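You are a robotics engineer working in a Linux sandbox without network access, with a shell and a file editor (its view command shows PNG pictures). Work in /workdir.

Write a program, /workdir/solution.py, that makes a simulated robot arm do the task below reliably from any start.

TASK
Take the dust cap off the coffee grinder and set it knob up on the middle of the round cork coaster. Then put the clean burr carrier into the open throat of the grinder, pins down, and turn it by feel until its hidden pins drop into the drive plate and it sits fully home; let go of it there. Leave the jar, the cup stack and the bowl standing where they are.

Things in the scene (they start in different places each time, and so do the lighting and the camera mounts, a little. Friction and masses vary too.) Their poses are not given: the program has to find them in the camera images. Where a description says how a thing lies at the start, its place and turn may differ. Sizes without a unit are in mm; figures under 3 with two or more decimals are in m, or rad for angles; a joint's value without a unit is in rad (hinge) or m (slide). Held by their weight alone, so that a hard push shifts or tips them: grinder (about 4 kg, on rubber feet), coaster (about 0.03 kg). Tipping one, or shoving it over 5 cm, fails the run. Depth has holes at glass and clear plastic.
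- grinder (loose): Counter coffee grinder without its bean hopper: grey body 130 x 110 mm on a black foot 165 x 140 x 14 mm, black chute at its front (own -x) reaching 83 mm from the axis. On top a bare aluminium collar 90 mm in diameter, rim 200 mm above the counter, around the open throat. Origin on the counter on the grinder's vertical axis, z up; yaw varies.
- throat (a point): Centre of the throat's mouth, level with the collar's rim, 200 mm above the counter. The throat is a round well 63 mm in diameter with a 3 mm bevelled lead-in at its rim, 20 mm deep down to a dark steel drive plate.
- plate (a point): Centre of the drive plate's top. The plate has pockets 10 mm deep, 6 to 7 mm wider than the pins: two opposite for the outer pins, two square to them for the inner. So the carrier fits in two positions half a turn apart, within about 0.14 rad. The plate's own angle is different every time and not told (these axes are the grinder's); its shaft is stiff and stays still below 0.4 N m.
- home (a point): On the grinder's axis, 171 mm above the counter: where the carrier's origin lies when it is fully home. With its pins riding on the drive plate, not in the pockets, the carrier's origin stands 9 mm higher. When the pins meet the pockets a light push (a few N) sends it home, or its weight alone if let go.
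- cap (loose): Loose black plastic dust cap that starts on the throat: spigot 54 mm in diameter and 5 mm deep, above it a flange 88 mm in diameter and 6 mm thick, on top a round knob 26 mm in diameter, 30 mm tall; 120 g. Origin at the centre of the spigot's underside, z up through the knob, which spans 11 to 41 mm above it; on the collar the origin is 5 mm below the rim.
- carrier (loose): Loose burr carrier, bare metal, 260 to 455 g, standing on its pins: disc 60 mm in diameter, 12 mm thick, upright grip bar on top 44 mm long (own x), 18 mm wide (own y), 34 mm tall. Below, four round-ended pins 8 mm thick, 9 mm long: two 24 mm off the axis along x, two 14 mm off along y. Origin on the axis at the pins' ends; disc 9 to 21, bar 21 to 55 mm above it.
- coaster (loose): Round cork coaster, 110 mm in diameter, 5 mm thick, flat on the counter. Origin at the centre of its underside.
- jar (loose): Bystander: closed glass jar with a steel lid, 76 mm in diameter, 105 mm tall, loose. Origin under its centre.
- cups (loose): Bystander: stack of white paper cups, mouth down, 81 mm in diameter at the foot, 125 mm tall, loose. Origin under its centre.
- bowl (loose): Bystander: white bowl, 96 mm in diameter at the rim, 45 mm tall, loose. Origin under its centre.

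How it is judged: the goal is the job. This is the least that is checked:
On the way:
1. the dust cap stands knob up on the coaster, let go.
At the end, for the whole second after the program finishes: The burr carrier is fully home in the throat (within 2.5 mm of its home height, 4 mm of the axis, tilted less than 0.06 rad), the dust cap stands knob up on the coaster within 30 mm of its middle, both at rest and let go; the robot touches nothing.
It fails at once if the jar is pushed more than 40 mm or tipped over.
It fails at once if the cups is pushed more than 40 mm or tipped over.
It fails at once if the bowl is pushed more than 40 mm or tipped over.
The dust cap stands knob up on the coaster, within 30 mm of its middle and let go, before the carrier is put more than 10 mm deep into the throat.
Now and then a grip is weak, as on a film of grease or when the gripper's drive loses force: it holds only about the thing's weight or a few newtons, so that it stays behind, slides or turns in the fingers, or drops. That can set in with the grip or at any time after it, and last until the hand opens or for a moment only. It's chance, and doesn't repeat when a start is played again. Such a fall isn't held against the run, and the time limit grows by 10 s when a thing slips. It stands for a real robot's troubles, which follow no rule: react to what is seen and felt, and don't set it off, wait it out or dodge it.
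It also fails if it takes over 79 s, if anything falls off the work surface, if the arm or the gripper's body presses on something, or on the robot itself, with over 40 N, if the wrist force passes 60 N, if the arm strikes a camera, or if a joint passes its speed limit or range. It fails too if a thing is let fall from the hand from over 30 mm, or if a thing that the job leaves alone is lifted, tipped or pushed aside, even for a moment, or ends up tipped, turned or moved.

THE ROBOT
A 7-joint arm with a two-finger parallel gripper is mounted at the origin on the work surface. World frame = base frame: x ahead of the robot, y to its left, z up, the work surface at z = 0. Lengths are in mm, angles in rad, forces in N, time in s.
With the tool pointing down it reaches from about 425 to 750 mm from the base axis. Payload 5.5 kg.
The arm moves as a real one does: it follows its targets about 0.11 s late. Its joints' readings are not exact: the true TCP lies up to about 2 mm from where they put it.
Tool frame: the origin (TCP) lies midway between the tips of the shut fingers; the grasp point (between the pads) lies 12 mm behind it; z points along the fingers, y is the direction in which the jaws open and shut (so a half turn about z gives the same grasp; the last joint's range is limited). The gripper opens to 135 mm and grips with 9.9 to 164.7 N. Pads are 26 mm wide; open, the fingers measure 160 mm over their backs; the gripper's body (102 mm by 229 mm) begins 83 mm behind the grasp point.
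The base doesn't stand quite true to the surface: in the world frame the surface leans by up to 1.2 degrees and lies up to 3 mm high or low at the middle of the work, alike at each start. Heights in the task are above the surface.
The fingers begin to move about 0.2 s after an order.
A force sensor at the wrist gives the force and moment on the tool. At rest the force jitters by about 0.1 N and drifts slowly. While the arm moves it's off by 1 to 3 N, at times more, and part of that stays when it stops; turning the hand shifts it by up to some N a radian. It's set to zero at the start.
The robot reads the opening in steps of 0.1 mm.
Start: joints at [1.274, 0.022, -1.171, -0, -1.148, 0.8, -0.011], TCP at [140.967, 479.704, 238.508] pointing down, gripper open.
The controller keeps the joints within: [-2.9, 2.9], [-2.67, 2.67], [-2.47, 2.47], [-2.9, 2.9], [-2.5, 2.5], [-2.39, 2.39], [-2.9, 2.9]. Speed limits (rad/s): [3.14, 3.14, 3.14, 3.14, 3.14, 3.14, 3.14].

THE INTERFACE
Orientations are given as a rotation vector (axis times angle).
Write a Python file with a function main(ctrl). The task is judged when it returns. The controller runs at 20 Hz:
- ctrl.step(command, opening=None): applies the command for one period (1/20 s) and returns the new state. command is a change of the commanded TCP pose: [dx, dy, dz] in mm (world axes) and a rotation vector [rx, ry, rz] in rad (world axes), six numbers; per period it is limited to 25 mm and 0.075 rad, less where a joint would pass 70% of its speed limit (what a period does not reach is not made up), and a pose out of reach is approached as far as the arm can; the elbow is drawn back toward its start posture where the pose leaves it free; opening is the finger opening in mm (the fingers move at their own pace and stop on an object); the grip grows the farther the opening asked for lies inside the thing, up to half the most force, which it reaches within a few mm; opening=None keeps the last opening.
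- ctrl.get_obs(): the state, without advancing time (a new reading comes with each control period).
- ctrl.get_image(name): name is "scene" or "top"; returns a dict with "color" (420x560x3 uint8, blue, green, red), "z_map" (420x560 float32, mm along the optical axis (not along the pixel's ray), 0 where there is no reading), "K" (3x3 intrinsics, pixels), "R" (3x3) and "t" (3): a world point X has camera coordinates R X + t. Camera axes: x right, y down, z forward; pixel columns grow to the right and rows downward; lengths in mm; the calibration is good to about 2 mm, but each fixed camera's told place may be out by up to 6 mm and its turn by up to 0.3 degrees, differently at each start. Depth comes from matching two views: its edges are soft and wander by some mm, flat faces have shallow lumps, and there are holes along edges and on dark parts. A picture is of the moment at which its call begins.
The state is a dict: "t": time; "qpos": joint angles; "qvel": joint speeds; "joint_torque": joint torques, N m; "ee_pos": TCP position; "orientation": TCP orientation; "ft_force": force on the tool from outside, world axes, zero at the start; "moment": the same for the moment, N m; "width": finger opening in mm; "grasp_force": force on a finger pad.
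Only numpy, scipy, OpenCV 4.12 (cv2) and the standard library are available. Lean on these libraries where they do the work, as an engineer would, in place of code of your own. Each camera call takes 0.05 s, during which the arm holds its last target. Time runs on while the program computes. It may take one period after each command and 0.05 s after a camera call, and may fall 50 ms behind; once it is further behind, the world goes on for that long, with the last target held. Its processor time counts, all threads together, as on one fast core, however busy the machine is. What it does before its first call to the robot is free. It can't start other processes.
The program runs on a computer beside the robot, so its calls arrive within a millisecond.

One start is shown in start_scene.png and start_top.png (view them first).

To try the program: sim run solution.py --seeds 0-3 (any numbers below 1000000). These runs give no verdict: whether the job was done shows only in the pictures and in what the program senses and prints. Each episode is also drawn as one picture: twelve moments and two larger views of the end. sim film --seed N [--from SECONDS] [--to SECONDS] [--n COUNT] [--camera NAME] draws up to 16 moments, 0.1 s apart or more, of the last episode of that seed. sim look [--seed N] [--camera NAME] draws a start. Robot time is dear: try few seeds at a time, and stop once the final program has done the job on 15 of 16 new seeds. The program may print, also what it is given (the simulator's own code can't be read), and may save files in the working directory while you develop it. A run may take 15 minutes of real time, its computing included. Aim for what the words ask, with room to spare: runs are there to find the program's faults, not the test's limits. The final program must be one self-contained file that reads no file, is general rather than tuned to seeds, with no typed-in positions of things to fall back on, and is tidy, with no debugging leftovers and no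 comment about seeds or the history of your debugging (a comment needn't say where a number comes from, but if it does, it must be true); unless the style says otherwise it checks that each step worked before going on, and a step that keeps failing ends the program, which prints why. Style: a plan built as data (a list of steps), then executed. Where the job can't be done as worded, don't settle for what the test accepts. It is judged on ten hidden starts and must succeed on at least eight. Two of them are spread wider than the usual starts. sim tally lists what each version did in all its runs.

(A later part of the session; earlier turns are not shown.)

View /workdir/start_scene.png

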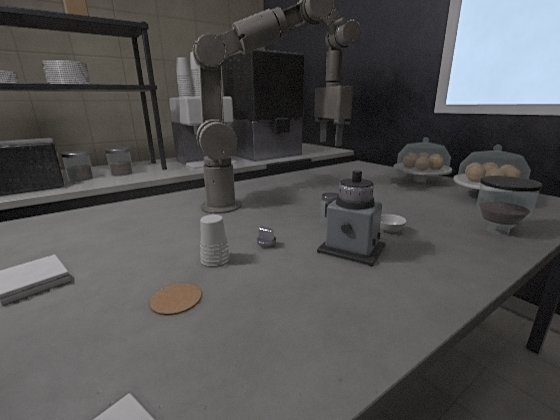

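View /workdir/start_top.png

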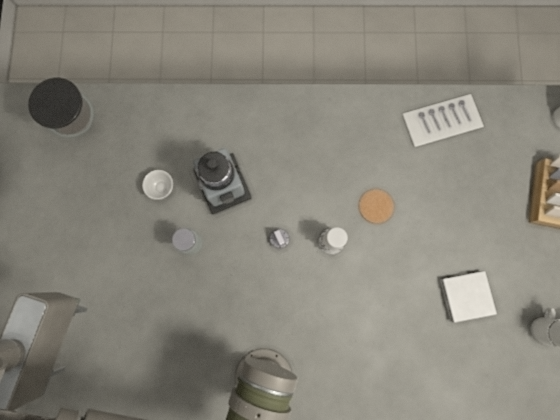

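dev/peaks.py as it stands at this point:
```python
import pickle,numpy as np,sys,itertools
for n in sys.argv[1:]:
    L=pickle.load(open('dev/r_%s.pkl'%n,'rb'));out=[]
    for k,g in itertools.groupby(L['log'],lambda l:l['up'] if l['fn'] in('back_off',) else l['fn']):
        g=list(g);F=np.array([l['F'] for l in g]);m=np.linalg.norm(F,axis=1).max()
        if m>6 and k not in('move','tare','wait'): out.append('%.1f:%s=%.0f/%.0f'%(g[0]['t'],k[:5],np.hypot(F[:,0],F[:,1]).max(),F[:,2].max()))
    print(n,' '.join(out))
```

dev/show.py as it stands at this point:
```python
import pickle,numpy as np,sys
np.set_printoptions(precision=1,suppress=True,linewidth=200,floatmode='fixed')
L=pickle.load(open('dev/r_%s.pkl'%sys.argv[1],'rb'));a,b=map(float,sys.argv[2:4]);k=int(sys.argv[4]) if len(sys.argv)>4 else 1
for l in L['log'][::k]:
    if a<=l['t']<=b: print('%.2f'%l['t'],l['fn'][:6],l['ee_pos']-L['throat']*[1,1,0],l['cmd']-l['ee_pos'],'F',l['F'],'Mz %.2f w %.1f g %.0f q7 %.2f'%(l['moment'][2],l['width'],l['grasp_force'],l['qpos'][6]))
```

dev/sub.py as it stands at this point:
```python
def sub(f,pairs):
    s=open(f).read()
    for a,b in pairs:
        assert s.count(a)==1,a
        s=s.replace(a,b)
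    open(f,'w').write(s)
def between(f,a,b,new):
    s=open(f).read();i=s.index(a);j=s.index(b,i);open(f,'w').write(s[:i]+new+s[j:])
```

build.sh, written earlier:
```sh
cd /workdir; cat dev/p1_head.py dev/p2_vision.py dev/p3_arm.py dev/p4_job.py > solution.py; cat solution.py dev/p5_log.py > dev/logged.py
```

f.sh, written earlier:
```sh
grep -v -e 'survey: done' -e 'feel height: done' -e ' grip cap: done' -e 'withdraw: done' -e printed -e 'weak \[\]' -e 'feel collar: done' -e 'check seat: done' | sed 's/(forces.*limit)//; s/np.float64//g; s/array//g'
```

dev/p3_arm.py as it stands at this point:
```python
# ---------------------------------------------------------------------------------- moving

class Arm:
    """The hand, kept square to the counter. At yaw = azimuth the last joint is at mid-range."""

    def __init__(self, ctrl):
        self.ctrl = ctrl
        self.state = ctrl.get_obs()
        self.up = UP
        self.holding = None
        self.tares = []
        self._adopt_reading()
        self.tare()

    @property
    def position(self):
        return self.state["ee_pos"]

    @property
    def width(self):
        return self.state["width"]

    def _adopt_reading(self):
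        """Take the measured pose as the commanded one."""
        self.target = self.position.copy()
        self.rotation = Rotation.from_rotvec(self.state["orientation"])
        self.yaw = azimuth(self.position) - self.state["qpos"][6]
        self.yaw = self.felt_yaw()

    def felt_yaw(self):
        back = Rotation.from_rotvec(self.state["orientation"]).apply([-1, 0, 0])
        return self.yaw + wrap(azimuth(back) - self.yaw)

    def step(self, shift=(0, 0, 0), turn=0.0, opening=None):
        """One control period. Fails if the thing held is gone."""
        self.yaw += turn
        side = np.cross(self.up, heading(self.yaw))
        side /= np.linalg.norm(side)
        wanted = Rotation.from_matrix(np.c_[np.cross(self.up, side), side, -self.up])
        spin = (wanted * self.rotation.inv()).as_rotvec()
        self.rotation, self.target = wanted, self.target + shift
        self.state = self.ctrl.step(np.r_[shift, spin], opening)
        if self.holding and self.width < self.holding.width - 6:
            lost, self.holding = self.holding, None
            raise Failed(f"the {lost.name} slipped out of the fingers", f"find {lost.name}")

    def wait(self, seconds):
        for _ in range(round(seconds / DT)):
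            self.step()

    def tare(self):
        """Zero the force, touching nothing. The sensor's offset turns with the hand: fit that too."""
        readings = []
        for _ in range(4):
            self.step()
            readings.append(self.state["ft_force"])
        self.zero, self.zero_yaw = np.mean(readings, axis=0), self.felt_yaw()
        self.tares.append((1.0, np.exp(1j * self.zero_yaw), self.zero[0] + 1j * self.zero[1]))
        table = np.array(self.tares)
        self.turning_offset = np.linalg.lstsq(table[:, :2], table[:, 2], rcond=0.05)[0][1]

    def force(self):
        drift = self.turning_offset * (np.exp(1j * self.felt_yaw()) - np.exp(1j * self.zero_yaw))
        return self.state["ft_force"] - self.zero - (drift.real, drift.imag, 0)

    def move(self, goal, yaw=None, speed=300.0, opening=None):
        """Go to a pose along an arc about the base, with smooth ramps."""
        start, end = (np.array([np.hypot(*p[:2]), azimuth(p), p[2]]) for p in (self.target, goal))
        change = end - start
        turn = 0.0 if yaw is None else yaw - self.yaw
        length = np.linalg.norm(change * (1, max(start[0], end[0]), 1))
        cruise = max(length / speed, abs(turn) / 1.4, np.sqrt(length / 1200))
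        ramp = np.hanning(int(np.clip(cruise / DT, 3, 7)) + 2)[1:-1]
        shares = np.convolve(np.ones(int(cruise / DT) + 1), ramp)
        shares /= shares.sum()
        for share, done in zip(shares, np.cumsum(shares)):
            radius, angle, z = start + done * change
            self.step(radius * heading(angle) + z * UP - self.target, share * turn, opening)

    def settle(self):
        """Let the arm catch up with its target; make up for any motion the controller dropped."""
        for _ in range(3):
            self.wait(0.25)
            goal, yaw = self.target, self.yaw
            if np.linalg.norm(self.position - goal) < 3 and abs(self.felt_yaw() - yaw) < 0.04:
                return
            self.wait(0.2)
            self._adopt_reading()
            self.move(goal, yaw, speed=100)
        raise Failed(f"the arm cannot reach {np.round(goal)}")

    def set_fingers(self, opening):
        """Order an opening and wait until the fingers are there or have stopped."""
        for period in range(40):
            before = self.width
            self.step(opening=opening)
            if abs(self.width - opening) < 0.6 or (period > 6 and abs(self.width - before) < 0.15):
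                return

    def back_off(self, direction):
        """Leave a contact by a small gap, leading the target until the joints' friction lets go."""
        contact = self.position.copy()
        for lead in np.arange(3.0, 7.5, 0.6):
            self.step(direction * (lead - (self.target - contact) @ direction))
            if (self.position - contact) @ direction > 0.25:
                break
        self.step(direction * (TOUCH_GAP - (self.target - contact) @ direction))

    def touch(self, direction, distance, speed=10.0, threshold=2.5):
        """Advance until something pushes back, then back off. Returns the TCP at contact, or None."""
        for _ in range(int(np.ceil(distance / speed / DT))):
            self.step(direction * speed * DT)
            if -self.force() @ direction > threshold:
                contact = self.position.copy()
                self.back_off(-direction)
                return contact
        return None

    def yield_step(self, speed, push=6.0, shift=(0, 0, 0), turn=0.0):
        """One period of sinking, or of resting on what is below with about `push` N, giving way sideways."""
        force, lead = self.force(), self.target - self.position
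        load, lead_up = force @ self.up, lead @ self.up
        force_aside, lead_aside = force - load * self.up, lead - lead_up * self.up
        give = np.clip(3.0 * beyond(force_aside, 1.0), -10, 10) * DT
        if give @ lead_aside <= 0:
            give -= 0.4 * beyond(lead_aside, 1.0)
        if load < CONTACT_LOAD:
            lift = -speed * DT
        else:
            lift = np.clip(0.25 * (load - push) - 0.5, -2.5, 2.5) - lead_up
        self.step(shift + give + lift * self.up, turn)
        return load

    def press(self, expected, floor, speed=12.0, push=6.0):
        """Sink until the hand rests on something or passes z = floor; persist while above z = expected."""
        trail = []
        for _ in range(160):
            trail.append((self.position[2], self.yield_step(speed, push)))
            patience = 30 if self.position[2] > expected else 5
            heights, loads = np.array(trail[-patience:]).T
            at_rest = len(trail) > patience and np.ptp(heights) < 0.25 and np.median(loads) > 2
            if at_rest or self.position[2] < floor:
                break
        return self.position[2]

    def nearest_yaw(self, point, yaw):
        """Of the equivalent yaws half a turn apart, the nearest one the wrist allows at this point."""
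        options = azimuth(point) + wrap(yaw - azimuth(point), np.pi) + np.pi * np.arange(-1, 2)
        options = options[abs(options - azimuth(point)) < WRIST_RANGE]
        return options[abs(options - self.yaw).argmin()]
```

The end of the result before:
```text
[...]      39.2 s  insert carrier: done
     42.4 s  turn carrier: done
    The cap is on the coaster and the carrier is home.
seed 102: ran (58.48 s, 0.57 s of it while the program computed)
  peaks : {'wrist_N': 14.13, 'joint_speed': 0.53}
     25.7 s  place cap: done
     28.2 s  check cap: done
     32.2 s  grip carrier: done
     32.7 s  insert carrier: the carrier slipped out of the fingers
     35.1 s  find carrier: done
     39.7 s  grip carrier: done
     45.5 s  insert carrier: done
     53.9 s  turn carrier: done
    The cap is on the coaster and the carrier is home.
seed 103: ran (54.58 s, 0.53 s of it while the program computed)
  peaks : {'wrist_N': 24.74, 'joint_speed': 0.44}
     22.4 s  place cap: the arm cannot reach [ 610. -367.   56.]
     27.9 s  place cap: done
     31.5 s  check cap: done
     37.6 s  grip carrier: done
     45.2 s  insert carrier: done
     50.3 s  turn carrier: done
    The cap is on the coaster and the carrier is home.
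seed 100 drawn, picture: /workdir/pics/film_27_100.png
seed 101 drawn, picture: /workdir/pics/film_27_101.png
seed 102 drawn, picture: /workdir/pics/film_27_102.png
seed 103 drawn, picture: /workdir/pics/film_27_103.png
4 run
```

```bash
cd /workdir; sim run dev/logged.py --seeds 103 | sh dev/f.sh; n=$(ls -t dev/r_*|head -1|sed 's/.*r_//;s/.pkl//'); python3 - <<E
import pickle,numpy as np
np.set_printoptions(precision=2,suppress=True,linewidth=200,floatmode='fixed')
for l in pickle.load(open('dev/r_$n.pkl','rb'))['log'][::2]:
    if 18.3<l['t']<25.5: print('%.2f'%l['t'],l['fn'],l['ee_pos'].round(1),(l['cmd']-l['ee_pos']).round(1),l['qpos'],'%.2f'%l['yaw'],l['F'].round(0))
E
```

View /workdir/pics/film_27_103.png

```text
seed 103: ran (54.68 s, 0.53 s of it while the program computed)
  peaks : {'wrist_N': 35.73, 'joint_speed': 0.44}
     22.3 s  place cap: the arm cannot reach [ 610. -367.   56.]
     27.8 s  place cap: done
     31.5 s  check cap: done
     37.6 s  grip carrier: done
     45.2 s  insert carrier: done
     50.3 s  turn carrier: done
       seat -0.19
    The cap is on the coaster and the carrier is home.
    log 576_-116 corr [-3.9 -7.2  2.7] carrier (([528., 429.]), (1.71), (132.8)) coaster [ 615. -359.] toff (-1.2-1.8j)
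seed 103 drawn, picture: /workdir/pics/film_28_103.png
1 run
18.39 move [ 571.90 -122.30  264.60] [ 2.60 -7.60 -0.30] [-0.23  0.26 -0.88  0.01 -1.02  0.97  0.74] -0.97 [-0.00  1.00 -1.00]
18.49 move [ 575.00 -128.80  264.60] [  5.70 -19.10  -0.60] [-0.24  0.28 -0.87  0.01 -1.01  0.98  0.73] -0.97 [-1.00  3.00 -1.00]
18.59 move [ 581.40 -146.90  264.60] [  6.70 -25.90  -0.70] [-0.27  0.31 -0.84  0.01 -1.00  0.99  0.70] -0.97 [-0.00  1.00 -0.00]
18.69 move [ 588.60 -171.40  264.20] [  6.00 -27.50  -0.60] [-0.30  0.35 -0.79  0.01 -0.97  1.02  0.67] -0.97 [ 1.00  1.00 -1.00]
18.79 move [ 595.00 -197.60  263.90] [  5.00 -28.10  -0.50] [-0.34  0.39 -0.75  0.01 -0.95  1.05  0.63] -0.97 [ 0.00  0.00 -1.00]
18.89 move [ 600.30 -224.70  263.60] [  3.80 -28.50  -0.40] [-0.38  0.44 -0.70  0.01 -0.92  1.08  0.60] -0.97 [ 0.00 -0.00 -1.00]
18.99 move [ 604.50 -252.30  263.40] [  2.60 -29.00  -0.40] [-0.41  0.48 -0.65  0.01 -0.89  1.12  0.56] -0.97 [ 0.00  1.00 -1.00]
19.09 move [ 607.40 -280.40  263.10] [  1.40 -29.50  -0.40] [-0.45  0.53 -0.60  0.01 -0.85  1.16  0.52] -0.97 [-1.00 -0.00 -2.00]
19.19 move [ 609.10 -309.20  262.90] [  0.10 -29.40  -0.40] [-0.49  0.58 -0.54  0.01 -0.82  1.20  0.49] -0.97 [-0.00  1.00 -0.00]
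19.29 move [ 609.40 -337.10  262.60] [ -0.80 -23.00  -0.20] [-0.52  0.63 -0.48  0.01 -0.78  1.25  0.45] -0.97 [-0.00 -1.00 -1.00]
19.39 move [ 608.70 -357.90  262.00] [ -0.50 -10.20   0.20] [-0.55  0.66 -0.44  0.01 -0.75  1.28  0.43] -0.97 [ 1.00 -2.00 -1.00]
19.49 move [ 608.00 -366.80  261.90] [ 0.20 -1.80 -0.10] [-0.56  0.68 -0.43  0.01 -0.73  1.30  0.42] -0.97 [-1.00 -1.00 -1.00]
19.59 move [ 607.90 -368.50  262.00] [ 0.30 -0.10 -8.20] [-0.56  0.68 -0.43  0.01 -0.73  1.30  0.41] -0.97 [ 1.00 -1.00  1.00]
19.69 move [ 607.90 -368.50  251.90] [  0.60   0.10 -19.60] [-0.56  0.68 -0.45  0.01 -0.73  1.29  0.41] -0.97 [-0.00 -0.00  1.00]
19.79 move [ 609.10 -369.10  230.30] [ -0.40   1.10 -26.90] [-0.56  0.66 -0.51  0.01 -0.74  1.23  0.41] -0.97 [ 0.00 -0.00 -0.00]
19.89 move [ 609.10 -369.00  202.10] [ -0.00   1.20 -28.10] [-0.56  0.64 -0.59  0.01 -0.76  1.15  0.41] -0.97 [ 0.00 -1.00 -0.00]
19.99 move [ 609.10 -368.90  172.60] [  0.20   1.40 -28.00] [-0.56  0.63 -0.66  0.01 -0.77  1.09  0.41] -0.97 [ 1.00 -1.00 -1.00]
20.09 move [ 609.20 -368.80  143.10] [  0.40   1.70 -27.90] [-0.56  0.62 -0.72  0.01 -0.78  1.02  0.41] -0.97 [ 1.00  0.00 -2.00]
20.19 move [ 609.20 -368.80  113.70] [  0.70   1.90 -27.40] [-0.56  0.62 -0.78  0.01 -0.78  0.97  0.41] -0.97 [ 0.00  0.00 -2.00]
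20.29 move [ 608.50 -368.30   87.40] [  1.60   1.60 -22.60] [-0.56  0.62 -0.83  0.01 -0.78  0.92  0.41] -0.97 [ 1.00 -1.00 -4.00]
20.39 move [ 608.00 -367.90   70.10] [  2.30   1.30 -13.10] [-0.56  0.62 -0.86  0.01 -0.78  0.88  0.41] -0.97 [ 1.00  0.00 -3.00]
20.49 wait [ 608.50 -368.20   61.90] [ 1.80  1.60 -5.50] [-0.56  0.62 -0.88  0.01 -0.78  0.87  0.41] -0.97 [ 1.00 -0.00 -3.00]
20.59 wait [ 609.20 -368.70   59.80] [ 1.00  2.10 -3.40] [-0.56  0.62 -0.88  0.01 -0.78  0.86  0.41] -0.97 [ 0.00  0.00 -1.00]
20.69 wait [ 610.20 -368.80   59.10] [ 0.00  2.20 -2.80] [-0.56  0.62 -0.88  0.01 -0.78  0.86  0.41] -0.97 [ 0.00  0.00 -1.00]
20.79 wait [ 611.20 -368.50   58.60] [-1.00  1.90 -2.20] [-0.56  0.62 -0.88  0.01 -0.78  0.85  0.41] -0.97 [ 0.00  0.00 -1.00]
20.89 wait [ 611.70 -368.10   58.00] [-1.50  1.50 -1.60] [-0.56  0.62 -0.88  0.01 -0.78  0.85  0.41] -0.97 [ 0.00 -0.00 -1.00]
20.99 move [ 610.40 -366.80   55.80] [ 0.20 -0.20  1.00] [-0.56  0.62 -0.88  0.01 -0.78  0.85  0.41] -0.97 [ 1.00 -0.00 -2.00]
21.09 wait [ 608.90 -365.40   54.20] [ 1.40 -1.10  2.20] [-0.56  0.63 -0.88  0.01 -0.78  0.85  0.41] -0.97 [ 0.00  0.00 -0.00]
21.19 wait [ 608.00 -364.60   53.90] [ 2.30 -2.00  2.50] [-0.56  0.63 -0.88  0.01 -0.78  0.85  0.41] -0.97 [ 0.00  0.00 -2.00]
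21.29 wait [ 607.30 -364.10   53.80] [ 2.90 -2.50  2.60] [-0.56  0.63 -0.88  0.01 -0.79  0.85  0.41] -0.97 [ 0.00 -0.00 -2.00]
21.39 wait [ 607.60 -364.30   53.60] [ 2.60 -2.30  2.80] [-0.56  0.63 -0.88  0.01 -0.79  0.85  0.41] -0.97 [ 0.00 -1.00 -1.00]
21.49 wait [ 607.70 -363.60   53.50] [ 2.50 -3.00  2.90] [-0.56  0.63 -0.88  0.01 -0.79  0.85  0.41] -0.97 [ 0.00 -0.00 -2.00]
21.59 move [ 608.60 -364.10   53.30] [ 0.30 -1.00  1.60] [-0.56  0.63 -0.88  0.01 -0.79  0.84  0.41] -0.97 [ 0.00 -0.00 -1.00]
21.69 move [ 609.90 -364.90   53.40] [ 0.30 -1.70  3.00] [-0.56  0.63 -0.88  0.01 -0.79  0.84  0.41] -0.97 [-0.00 -0.00 -3.00]
21.79 wait [ 612.00 -366.20   56.10] [-1.80 -0.40  0.30] [-0.56  0.63 -0.88  0.01 -0.79  0.84  0.41] -0.97 [ 0.00 -0.00 -1.00]
21.89 wait [ 613.00 -366.80   57.40] [-2.80  0.20 -1.00] [-0.56  0.63 -0.87  0.01 -0.79  0.84  0.41] -0.97 [-1.00  0.00 -2.00]
21.99 wait [ 613.50 -367.10   58.10] [-3.30  0.50 -1.70] [-0.56  0.63 -0.87  0.01 -0.79  0.84  0.41] -0.97 [-0.00  0.00 -1.00]
22.09 wait [ 613.90 -367.40   58.70] [-3.70  0.80 -2.30] [-0.56  0.63 -0.87  0.01 -0.79  0.84  0.41] -0.97 [-0.00  0.00 -1.00]
22.19 move [ 613.80 -367.30   59.10] [-0.20 -0.10 -0.50] [-0.56  0.63 -0.87  0.01 -0.79  0.84  0.41] -0.97 [-1.00  0.00 -2.00]
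22.29 move [ 612.50 -366.50   59.30] [-1.80 -0.20 -2.60] [-0.56  0.63 -0.86  0.01 -0.79  0.85  0.41] -0.97 [-0.00 -0.00 -1.00]
22.39 move [ 611.00 -365.60   58.90] [-0.80 -1.00 -2.10] [-0.56  0.63 -0.86  0.01 -0.80  0.85  0.41] -0.97 [-1.00  0.00 -1.00]
22.49 move [ 610.00 -365.00   58.50] [ 0.10 -1.70  3.50] [-0.56  0.63 -0.86  0.01 -0.80  0.85  0.41] -0.97 [-0.00 -0.00 -1.00]
22.59 move [ 608.60 -364.40   58.90] [ 1.40 -2.40 17.50] [-0.56  0.63 -0.86  0.01 -0.80  0.85  0.41] -0.97 [ 1.00  0.00 -4.00]
22.69 move [ 605.90 -363.70   69.50] [ 4.00 -3.30 26.10] [-0.56  0.63 -0.84  0.01 -0.81  0.88  0.41] -0.97 [-0.00  1.00 -4.00]
22.79 move [ 606.50 -365.00   90.20] [ 3.10 -2.20 25.00] [-0.56  0.63 -0.81  0.01 -0.81  0.91  0.41] -0.97 [ 0.00 -0.00 -2.00]
22.89 move [ 606.90 -365.70  110.50] [ 2.60 -1.70 24.30] [-0.56  0.62 -0.77  0.01 -0.81  0.94  0.41] -0.97 [ 0.00 -0.00 -1.00]
22.99 move [ 606.70 -366.00  130.60] [ 2.60 -1.60 23.80] [-0.56  0.62 -0.73  0.01 -0.81  0.98  0.41] -0.97 [ 1.00  0.00 -1.00]
23.09 move [ 606.20 -366.10  152.20] [ 2.90 -1.70 21.90] [-0.56  0.62 -0.69  0.01 -0.81  1.02  0.41] -0.97 [ 0.00  0.00 -2.00]
23.19 move [ 604.80 -365.60  174.90] [ 4.00 -2.30 18.70] [-0.56  0.62 -0.65  0.01 -0.81  1.06  0.41] -0.97 [-0.00  0.00 -1.00]
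23.29 move [ 604.40 -365.80  195.70] [ 4.20 -2.40 17.50] [-0.56  0.63 -0.60  0.01 -0.80  1.11  0.41] -0.97 [-0.00 -0.00 -1.00]
23.39 move [ 604.20 -366.10  215.40] [ 4.30 -2.30 17.40] [-0.56  0.64 -0.55  0.01 -0.79  1.16  0.41] -0.97 [ 0.00 -2.00 -2.00]
23.49 move [ 603.90 -366.30  234.90] [ 4.40 -2.20 15.60] [-0.56  0.66 -0.50  0.01 -0.78  1.21  0.41] -0.97 [ 0.00  0.00 -1.00]
23.59 move [ 603.70 -366.60  251.90] [ 4.60 -2.00  8.40] [-0.56  0.67 -0.45  0.01 -0.76  1.26  0.41] -0.97 [ 0.00  0.00 -0.00]
23.69 move [ 603.60 -366.90  261.70] [ 4.60 -1.80  0.60] [-0.56  0.68 -0.43  0.01 -0.75  1.29  0.41] -0.97 [-1.00  0.00  0.00]
23.79 move [ 604.30 -367.40  263.30] [ 3.90 -1.20 -1.10] [-0.56  0.68 -0.42  0.01 -0.74  1.31  0.41] -0.97 [ 0.00  0.00 -1.00]
23.89 move [ 605.00 -367.90  263.00] [ 3.20 -0.70 -1.30] [-0.56  0.68 -0.42  0.01 -0.73  1.31  0.41] -0.97 [-0.00  0.00 -2.00]
23.99 move [ 605.60 -368.40  262.60] [ 2.70 -0.20 -8.80] [-0.56  0.68 -0.42  0.01 -0.73  1.31  0.41] -0.97 [ 1.00 -1.00  2.00]
24.09 move [ 605.00 -367.90  249.90] [  3.50  -0.40 -17.60] [-0.56  0.68 -0.45  0.01 -0.73  1.29  0.41] -0.97 [ 1.00 -1.00  1.00]
24.19 move [ 606.10 -368.50  228.10] [  2.60   0.40 -24.60] [-0.56  0.66 -0.51  0.01 -0.75  1.23  0.41] -0.97 [-0.00  1.00 -0.00]
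24.29 move [ 605.80 -368.70  199.90] [  3.30   0.90 -25.80] [-0.56  0.64 -0.59  0.01 -0.76  1.16  0.41] -0.97 [-0.00  0.00 -2.00]
24.39 move [ 605.60 -368.80  170.40] [  3.80   1.30 -25.80] [-0.56  0.63 -0.66  0.01 -0.77  1.09  0.41] -0.97 [-0.00  0.00 -1.00]
24.49 move [ 605.60 -368.70  140.90] [  4.00   1.50 -25.70] [-0.56  0.62 -0.72  0.01 -0.78  1.03  0.41] -0.97 [-0.00  0.00 -2.00]
24.59 move [ 605.50 -368.70  111.50] [  4.40   1.80 -25.10] [-0.56  0.62 -0.78  0.01 -0.78  0.97  0.41] -0.97 [ 1.00 -1.00 -3.00]
24.69 move [ 604.80 -368.20   85.30] [  5.40   1.50 -20.50] [-0.56  0.62 -0.83  0.01 -0.78  0.92  0.41] -0.97 [-0.00  0.00 -3.00]
24.79 move [ 604.20 -367.80   68.00] [  6.00   1.20 -11.10] [-0.56  0.62 -0.86  0.01 -0.78  0.89  0.41] -0.97 [-2.00  0.00 -2.00]
24.89 wait [ 604.80 -368.20   59.80] [ 5.40  1.60 -3.40] [-0.56  0.62 -0.88  0.01 -0.78  0.87  0.41] -0.97 [-0.00  0.00 -2.00]
24.99 wait [ 605.80 -368.80   58.00] [ 4.40  2.20 -1.60] [-0.56  0.62 -0.88  0.01 -0.78  0.86  0.41] -0.97 [-0.00  0.00 -1.00]
25.09 wait [ 607.00 -368.80   57.60] [ 3.30  2.20 -1.20] [-0.56  0.62 -0.88  0.01 -0.78  0.86  0.41] -0.97 [-0.00  0.00 -1.00]
25.19 wait [ 608.00 -368.50   57.00] [ 2.20  1.90 -0.60] [-0.56  0.62 -0.88  0.01 -0.78  0.86  0.41] -0.97 [-0.00  0.00 -1.00]
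25.29 wait [ 608.80 -368.20   56.50] [ 1.40  1.60 -0.20] [-0.56  0.63 -0.88  0.01 -0.78  0.86  0.41] -0.97 [-0.00  0.00 -1.00]
25.39 move [ 608.80 -367.70   56.10] [1.00 0.80 0.40] [-0.56  0.63 -0.88  0.01 -0.78  0.86  0.41] -0.97 [-0.00  0.00 -0.00]
25.49 wait [ 608.80 -366.40   55.40] [ 1.40 -0.20  1.00] [-0.56  0.63 -0.88  0.01 -0.78  0.85  0.41] -0.97 [ 0.00  0.00 -1.00]
```

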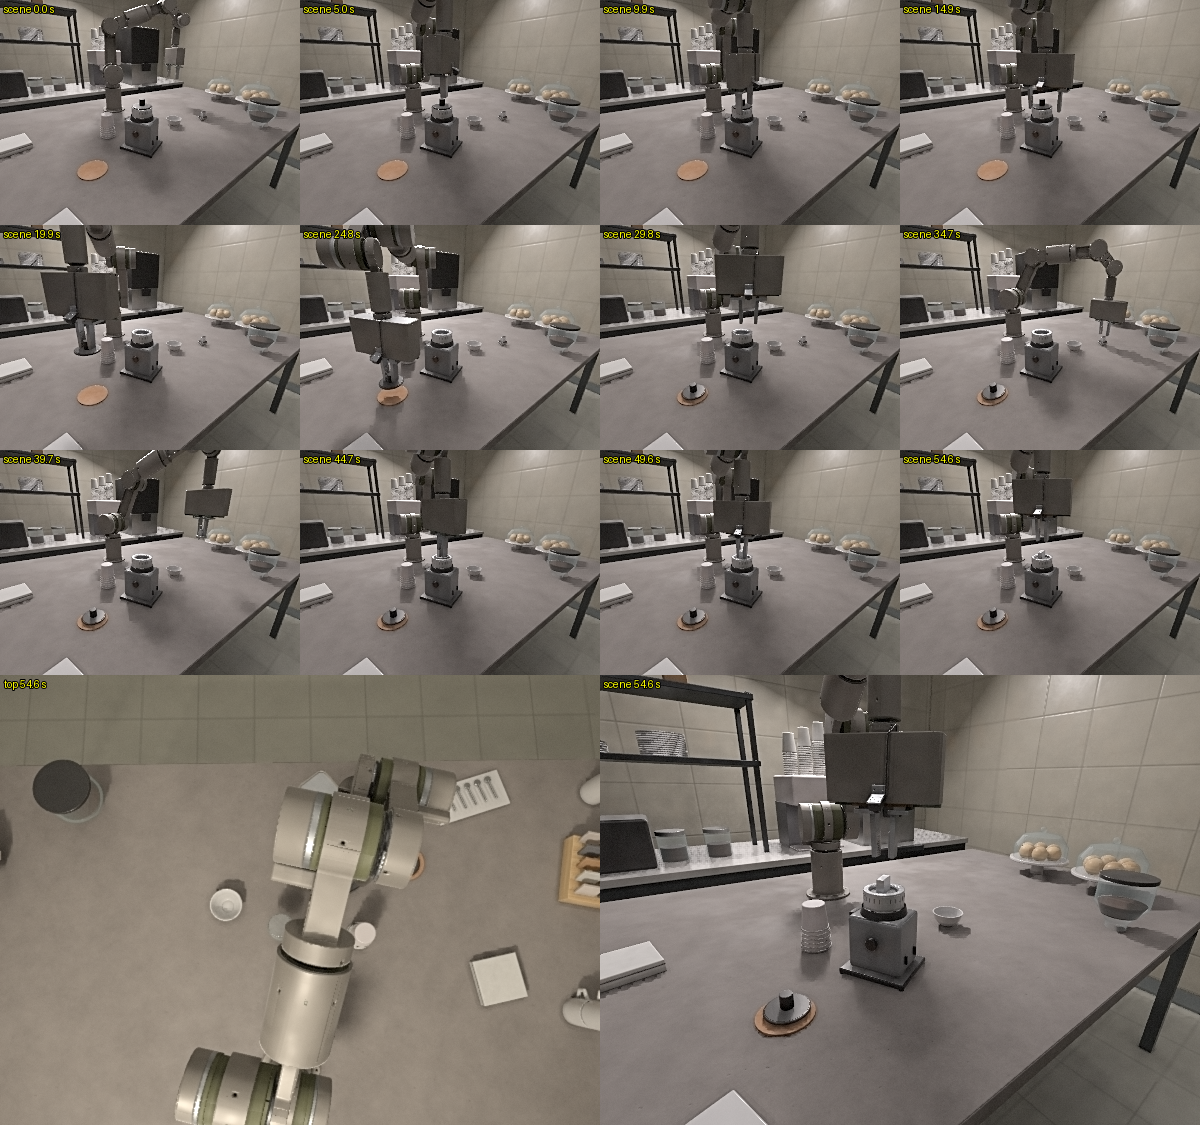

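```bash
cd /workdir; python3 dev/peaks.py 576_-116; python3 dev/show.py 576_-116 44 51 5
python3 - <<'E'
import sys;sys.path.insert(0,'dev')
from sub import *
between('dev/p3_arm.py','    def settle','    def set_fingers','''    def settle(self):
        """Let the arm catch up with its target. A gap too wide for friction is motion the controller dropped."""
        goal, yaw = self.target, self.yaw
        for _ in range(3):
            for period in range(20):
                self.step()
                allowed = 3.0 if period < 12 else 6.0
                if period > 3 and np.linalg.norm(self.position - goal) < allowed and abs(self.felt_yaw() - yaw) < 0.04:
                    return
            self._adopt_reading()
            self.move(goal, yaw, speed=100)
        raise Failed(f"the arm cannot reach {np.round(goal)}")

''')
sub('dev/p3_arm.py',[('-2.5, 2.5)','-2.5, 5.0)')])
E
sh dev/build.sh; sim run dev/logged.py --seeds 103 | sh dev/f.sh;python3 dev/peaks.py 576_-116
```

```text
576_-116 4.4:touch=2/8 26.7:yield=3/24 27.4:set_f=1/20 34.7:touch=3/7 37.1:set_f=6/7 42.9:yield=8/32 50.3:feel_=3/17 50.8:set_f=11/27 51.5:touch=11/12
44.13 yield_ [ -2.3   2.0 209.3] [ 1.3 -1.8 -1.0] F [ 4.4 -2.4  7.1] Mz -0.04 w 17.7 g 83 q7 -1.84
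44.38 yield_ [ -2.2   2.0 209.2] [ 3.7 -3.1 -0.9] F [ 3.7 -2.4  7.5] Mz -0.05 w 17.7 g 84 q7 -1.84
44.63 yield_ [  0.0   1.5 205.9] [ 1.1 -1.7 -0.5] F [-0.4 -0.3  0.2] Mz -0.03 w 17.7 g 82 q7 -1.84
44.88 yield_ [ -1.1   1.7 204.2] [ 1.7 -1.1 -1.2] F [ 4.0 -3.4  1.3] Mz -0.07 w 17.7 g 83 q7 -1.84
45.13 yield_ [ -0.7   1.7 202.8] [ 1.5 -1.5  0.1] F [-1.3 -1.4 11.6] Mz -0.03 w 17.7 g 84 q7 -1.84
45.38 yield_ [ -0.7   1.7 202.8] [ 1.1 -1.9  0.9] F [-0.9 -1.4 11.4] Mz 0.00 w 17.7 g 84 q7 -1.83
45.63 yield_ [ -0.7   1.7 202.8] [ 0.8 -1.3  1.0] F [-0.1 -0.3 12.7] Mz 0.04 w 17.7 g 84 q7 -1.73
45.88 yield_ [ -0.6   1.6 202.9] [ 1.1 -1.4  1.6] F [ 1.2 -2.8 13.5] Mz 0.05 w 17.7 g 85 q7 -1.57
46.13 yield_ [ -0.6   1.6 202.9] [ 2.2 -2.9  1.5] F [ 0.7 -2.4 14.0] Mz 0.05 w 17.7 g 85 q7 -1.40
46.38 yield_ [ -0.2   1.6 202.9] [ 0.8 -1.4  1.6] F [ 0.6 -1.4 14.2] Mz 0.09 w 17.7 g 85 q7 -1.24
46.63 yield_ [ -0.2   1.5 202.9] [ 1.7 -2.7  1.5] F [ 1.8 -2.6 14.0] Mz 0.07 w 17.7 g 85 q7 -1.08
46.88 yield_ [  0.6   1.4 202.9] [ 0.8 -2.3  1.4] F [ 0.4 -0.8 14.4] Mz 0.10 w 17.7 g 85 q7 -0.92
47.13 yield_ [  0.6   1.4 202.9] [ 0.6 -1.7  1.6] F [-0.2 -2.0 13.9] Mz 0.11 w 17.7 g 85 q7 -0.75
47.38 yield_ [  0.6   1.4 202.9] [ 0.8 -2.8  1.5] F [ 0.0 -2.0 13.9] Mz 0.12 w 17.7 g 85 q7 -0.59
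47.63 yield_ [  1.1   1.2 202.9] [ 0.0 -3.5  1.5] F [-2.2 -2.6 15.3] Mz 0.17 w 17.7 g 85 q7 -0.43
47.88 yield_ [  1.0   0.5 202.9] [-0.3 -2.8  1.8] F [ 0.2 -0.8 15.2] Mz 0.14 w 17.7 g 85 q7 -0.27
48.13 yield_ [  1.0   0.5 202.9] [-0.2 -1.9  1.7] F [ 0.6 -0.7 15.1] Mz 0.16 w 17.7 g 85 q7 -0.11
48.38 yield_ [  1.0   0.5 202.9] [-0.1 -1.4  1.6] F [-0.4 -1.2 14.8] Mz 0.18 w 17.7 g 85 q7 0.06
48.63 yield_ [  1.0   0.5 202.8] [-0.1 -1.6  0.9] F [-0.6 -0.7 11.8] Mz 0.15 w 17.7 g 84 q7 0.22
48.88 yield_ [  0.9   0.5 202.8] [-0.3 -1.6  0.9] F [-1.0 -3.2  9.9] Mz 0.19 w 17.7 g 84 q7 0.38
49.13 yield_ [  0.8   0.0 202.8] [-0.5 -1.8 -1.2] F [ 0.3 -0.6  1.3] Mz 0.11 w 17.7 g 83 q7 0.54
49.38 yield_ [ -0.2   0.5 201.1] [ 0.7 -1.4 -1.8] F [ 3.1 -5.1  1.7] Mz 0.10 w 17.7 g 83 q7 0.64
49.63 yield_ [ -0.4   0.3 198.2] [ 2.7 -3.1 -0.2] F [ 2.9 -1.4  0.3] Mz 0.01 w 17.7 g 83 q7 0.65
49.88 yield_ [  0.2  -0.3 195.2] [ 3.3 -2.5  1.1] F [0.4 1.0 0.3] Mz 0.08 w 17.7 g 83 q7 0.65
50.13 yield_ [  1.0  -0.6 194.2] [-0.4 -1.2  2.5] F [-7.7 -1.4 32.2] Mz 0.07 w 17.7 g 87 q7 0.66
50.38 back_o [  1.0  -1.0 194.3] [-1.9 -1.1  3.5] F [-2.3  1.2 13.6] Mz 0.07 w 17.7 g 84 q7 0.66
50.63 back_o [  1.0  -1.1 194.3] [-1.9 -1.1  6.5] F [-1.9  1.1 12.4] Mz 0.08 w 17.7 g 84 q7 0.66
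50.88 set_fi [  1.0  -1.1 194.2] [-1.9 -1.0  1.5] F [-3.7  1.8 26.0] Mz 0.08 w 17.7 g 86 q7 0.66
seed 103: ran (50.03 s, 0.53 s of it while the program computed)
  peaks : {'wrist_N': 14.14, 'joint_speed': 0.44}
     23.4 s  place cap: done
     27.1 s  check cap: done
     33.3 s  grip carrier: done
     40.6 s  insert carrier: done
     45.8 s  turn carrier: done
       seat -0.04
    The cap is on the coaster and the carrier is home.
    log 576_-116 corr [-3.9 -7.2  2.7] carrier (([528., 429.]), (1.71), (132.8)) coaster [ 615. -359.] toff (0.2-2.8j)
seed 103 drawn, picture: /workdir/pics/film_29_103.png
1 run
576_-116 4.4:touch=2/8 21.9:yield=3/11 23.0:set_f=4/13 30.3:touch=3/8 38.7:yield=5/16 46.8:touch=3/15
```

```bash
cd /workdir; g(){ sh dev/f.sh | grep -v -e 'cap: done' -e 'grip carrier: done' -e 'insert carrier: done' -e 'turn carrier: done'; }; sim run solution.py --seeds 200-203 | g; sim run solution.py --seeds 204-207 | g
```

```text
seed 200: ran (49.97 s, 0.67 s of it while the program computed)
  peaks : {'wrist_N': 14.57, 'joint_speed': 0.43}
    The cap is on the coaster and the carrier is home.
seed 201: ran (54.69 s, 0.59 s of it while the program computed)
  peaks : {'wrist_N': 15.35, 'joint_speed': 0.58}
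     18.8 s  place cap: the cap slipped out of the fingers
    The cap is on the coaster and the carrier is home.
seed 202: ran (46.52 s, 0.47 s of it while the program computed)
  peaks : {'wrist_N': 17.0, 'joint_speed': 0.43}
    The cap is on the coaster and the carrier is home.
seed 203: ran (46.59 s, 0.49 s of it while the program computed)
  peaks : {'wrist_N': 10.52, 'joint_speed': 0.51}
    The cap is on the coaster and the carrier is home.
seed 200 drawn, picture: /workdir/pics/film_33_200.png
seed 201 drawn, picture: /workdir/pics/film_33_201.png
seed 202 drawn, picture: /workdir/pics/film_33_202.png
seed 203 drawn, picture: /workdir/pics/film_33_203.png
4 run
seed 204: ran (47.14 s, 0.39 s of it while the program computed)
  peaks : {'wrist_N': 8.97, 'joint_speed': 0.51}
    The cap is on the coaster and the carrier is home.
seed 205: ran (44.48 s, 0.53 s of it while the program computed)
  peaks : {'wrist_N': 19.82, 'joint_speed': 0.43}
    The cap is on the coaster and the carrier is home.
seed 206: ran (46.71 s, 0.56 s of it while the program computed)
  peaks : {'wrist_N': 24.15, 'joint_speed': 0.43}
    The cap is on the coaster and the carrier is home.
seed 207: ran (46.97 s, 0.72 s of it while the program computed)
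  peaks : {'wrist_N': 14.01, 'joint_speed': 0.43}
    The cap is on the coaster and the carrier is home.
seed 204 drawn, picture: /workdir/pics/film_37_204.png
seed 205 drawn, picture: /workdir/pics/film_37_205.png
seed 206 drawn, picture: /workdir/pics/film_37_206.png
seed 207 drawn, picture: /workdir/pics/film_37_207.png
4 run
```

```bash
cd /workdir; g(){ sh dev/f.sh | grep -v -e 'cap: done' -e 'grip carrier: done' -e 'insert carrier: done' -e 'turn carrier: done'; }; sim run solution.py --seeds 208-211 | g; sim run solution.py --seeds 212-215 | g; sim tally
```

```text
seed 208: ran (49.6 s, 0.5 s of it while the program computed)
  peaks : {'wrist_N': 16.87, 'joint_speed': 0.43}
    The cap is on the coaster and the carrier is home.
seed 209: ran (49.9 s, 0.35 s of it while the program computed)
  peaks : {'wrist_N': 14.09, 'joint_speed': 0.49}
    The cap is on the coaster and the carrier is home.
seed 210: ran (49.49 s, 0.44 s of it while the program computed)
  peaks : {'wrist_N': 17.32, 'joint_speed': 0.43}
    The cap is on the coaster and the carrier is home.
seed 211: ran (52.88 s, 0.48 s of it while the program computed)
  peaks : {'wrist_N': 14.14, 'joint_speed': 0.43}
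    The cap is on the coaster and the carrier is home.
seed 208 drawn, picture: /workdir/pics/film_41_208.png
seed 209 drawn, picture: /workdir/pics/film_41_209.png
seed 210 drawn, picture: /workdir/pics/film_41_210.png
seed 211 drawn, picture: /workdir/pics/film_41_211.png
4 run
seed 212: ran (52.06 s, 0.56 s of it while the program computed)
  peaks : {'wrist_N': 14.07, 'joint_speed': 0.43}
    The cap is on the coaster and the carrier is home.
seed 213: ran (44.85 s, 0.55 s of it while the program computed)
  peaks : {'wrist_N': 17.33, 'joint_speed': 0.53}
    The cap is on the coaster and the carrier is home.
seed 214: ran (46.05 s, 0.45 s of it while the program computed)
  peaks : {'wrist_N': 14.9, 'joint_speed': 0.43}
    The cap is on the coaster and the carrier is home.
seed 215: ran (47.88 s, 0.43 s of it while the program computed)
  peaks : {'wrist_N': 14.25, 'joint_speed': 0.45}
    The cap is on the coaster and the carrier is home.
seed 212 drawn, picture: /workdir/pics/film_45_212.png
seed 213 drawn, picture: /workdir/pics/film_45_213.png
seed 214 drawn, picture: /workdir/pics/film_45_214.png
seed 215 drawn, picture: /workdir/pics/film_45_215.png
4 run
versions 1-4: 10 runs
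version 5, dev/logged.py: 6 runs, on seeds 5-10; peak wrist force 20 N, highest fall 0 mm, largest shift of a thing to be left alone 0 mm
version 6, dev/injA.py: 1 runs, on seeds 5; peak wrist force 0 N, highest fall 0 mm, largest shift of a thing to be left alone 0 mm
version 7, dev/injB.py: 1 runs, on seeds 7; peak wrist force 0 N, highest fall 0 mm, largest shift of a thing to be left alone 0 mm
version 8, dev/injA.py: 1 runs, on seeds 5; peak wrist force 15 N, highest fall 24 mm, largest shift of a thing to be left alone 0 mm
version 9, dev/injB.py: 1 runs, on seeds 7; peak wrist force 16 N, highest fall 182 mm, largest shift of a thing to be left alone 4 mm
version 10, dev/injC.py: 1 runs, on seeds 6; peak wrist force 19 N, highest fall 0 mm, largest shift of a thing to be left alone 0 mm
version 11, dev/injD.py: 1 runs, on seeds 8; peak wrist force 16 N, highest fall 0 mm, largest shift of a thing to be left alone 0 mm
version 12, dev/injD.py: 1 runs, on seeds 8; peak wrist force 10 N, highest fall 0 mm, largest shift of a thing to be left alone 0 mm
version 13, solution.py: 4 runs, on seeds 100-103; peak wrist force 25 N, highest fall 0 mm, largest shift of a thing to be left alone 0 mm
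version 14, dev/logged.py: 1 runs, on seeds 103; peak wrist force 36 N, highest fall 0 mm, largest shift of a thing to be left alone 0 mm
version 15, dev/logged.py: 1 runs, on seeds 103; peak wrist force 14 N, highest fall 0 mm, largest shift of a thing to be left alone 0 mm
version 16, solution.py as it stands: 16 runs, on seeds 200-215; peak wrist force 24 N, highest fall 2 mm, largest shift of a thing to be left alone 0 mm
```

```bash
cd /workdir; python3 - <<'E'
import cv2,glob,numpy as np
T=[]
for s in range(200,216):
    im=cv2.imread(glob.glob(f'pics/film_*_{s}.png')[0])[675+165:675+375,600+130:600+500]
    im=cv2.convertScaleAbs(cv2.resize(im,None,fx=1.3,fy=1.3,interpolation=cv2.INTER_CUBIC),alpha=1.35);cv2.putText(im,str(s),(5,20),0,.7,(0,255,255),2);T.append(im)
cv2.imwrite('dev/m.png',np.vstack([np.hstack(T[i:i+4]) for i in range(0,16,4)]))
E
grep -n -i -E 'seed|debug|pickle|open\(' solution.py; wc -l solution.py
```

View /workdir/dev/m.png

```text
791 solution.py
```

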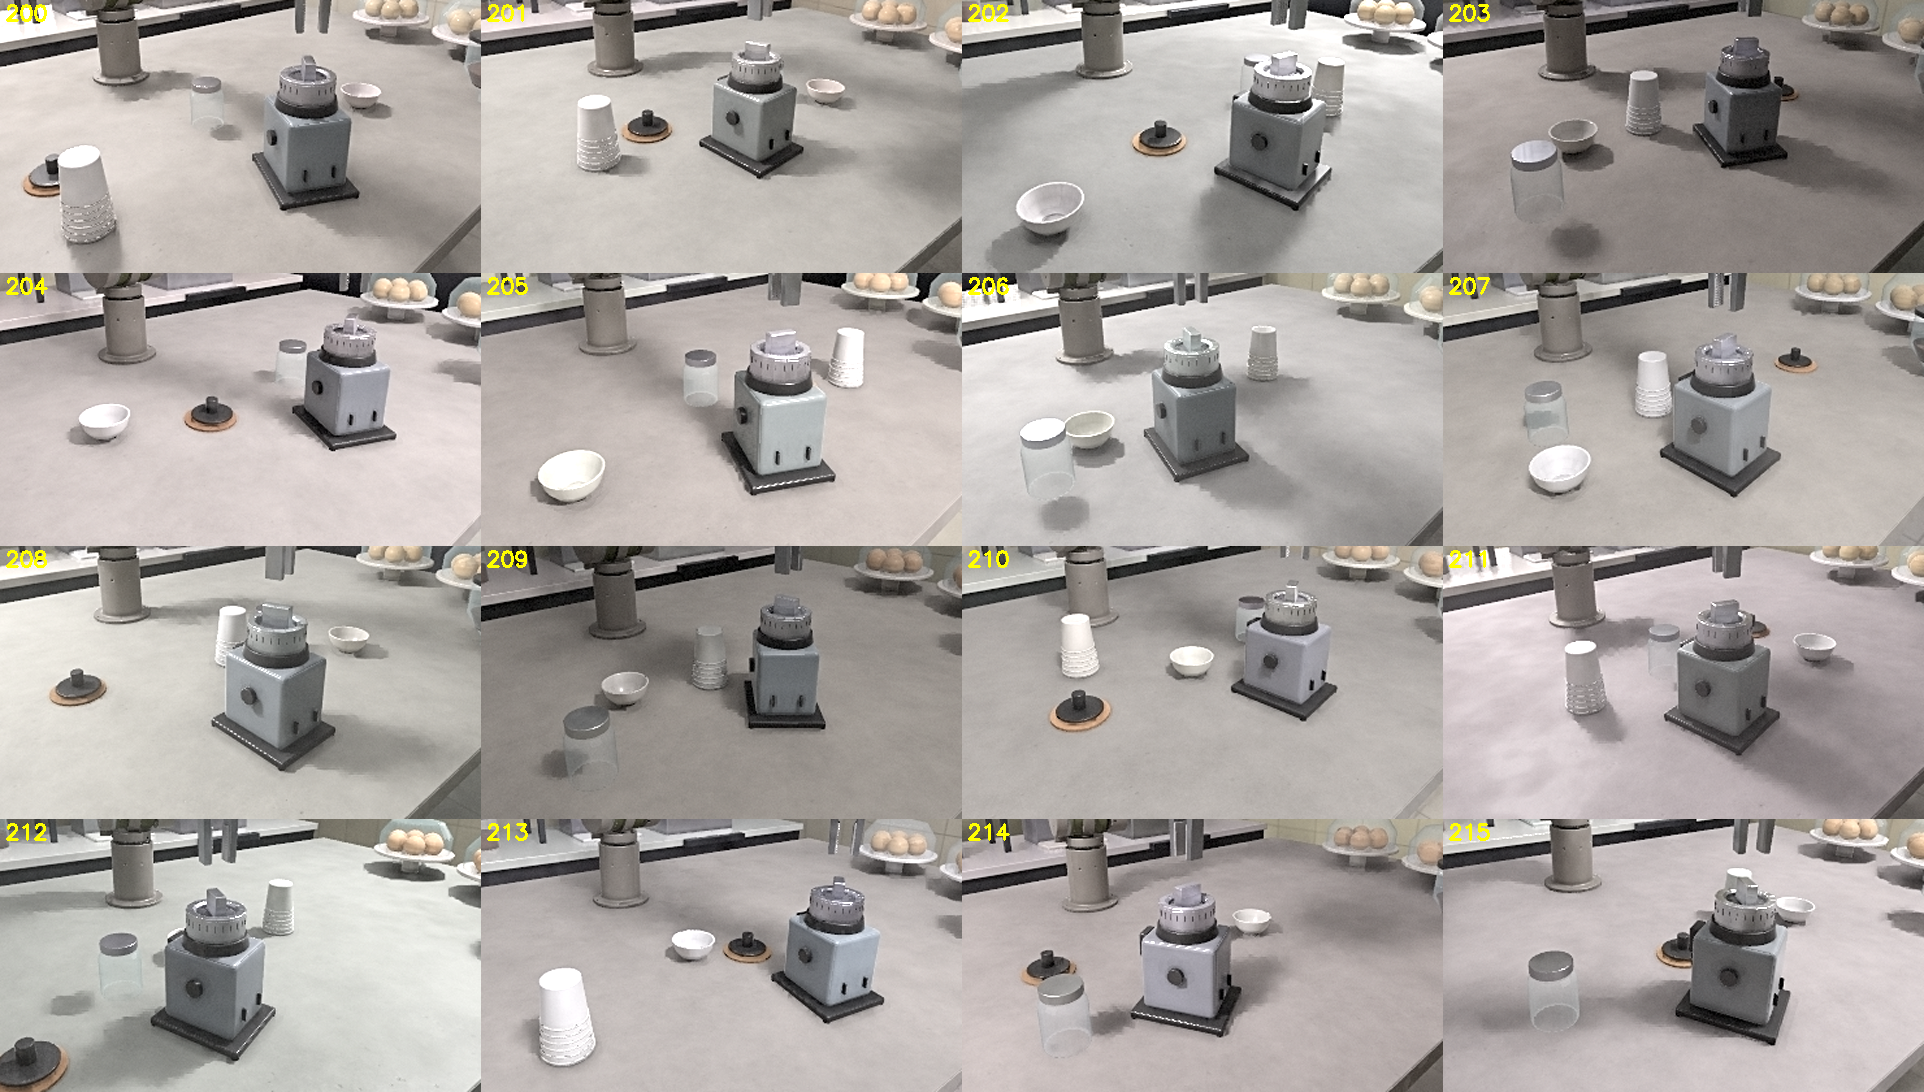

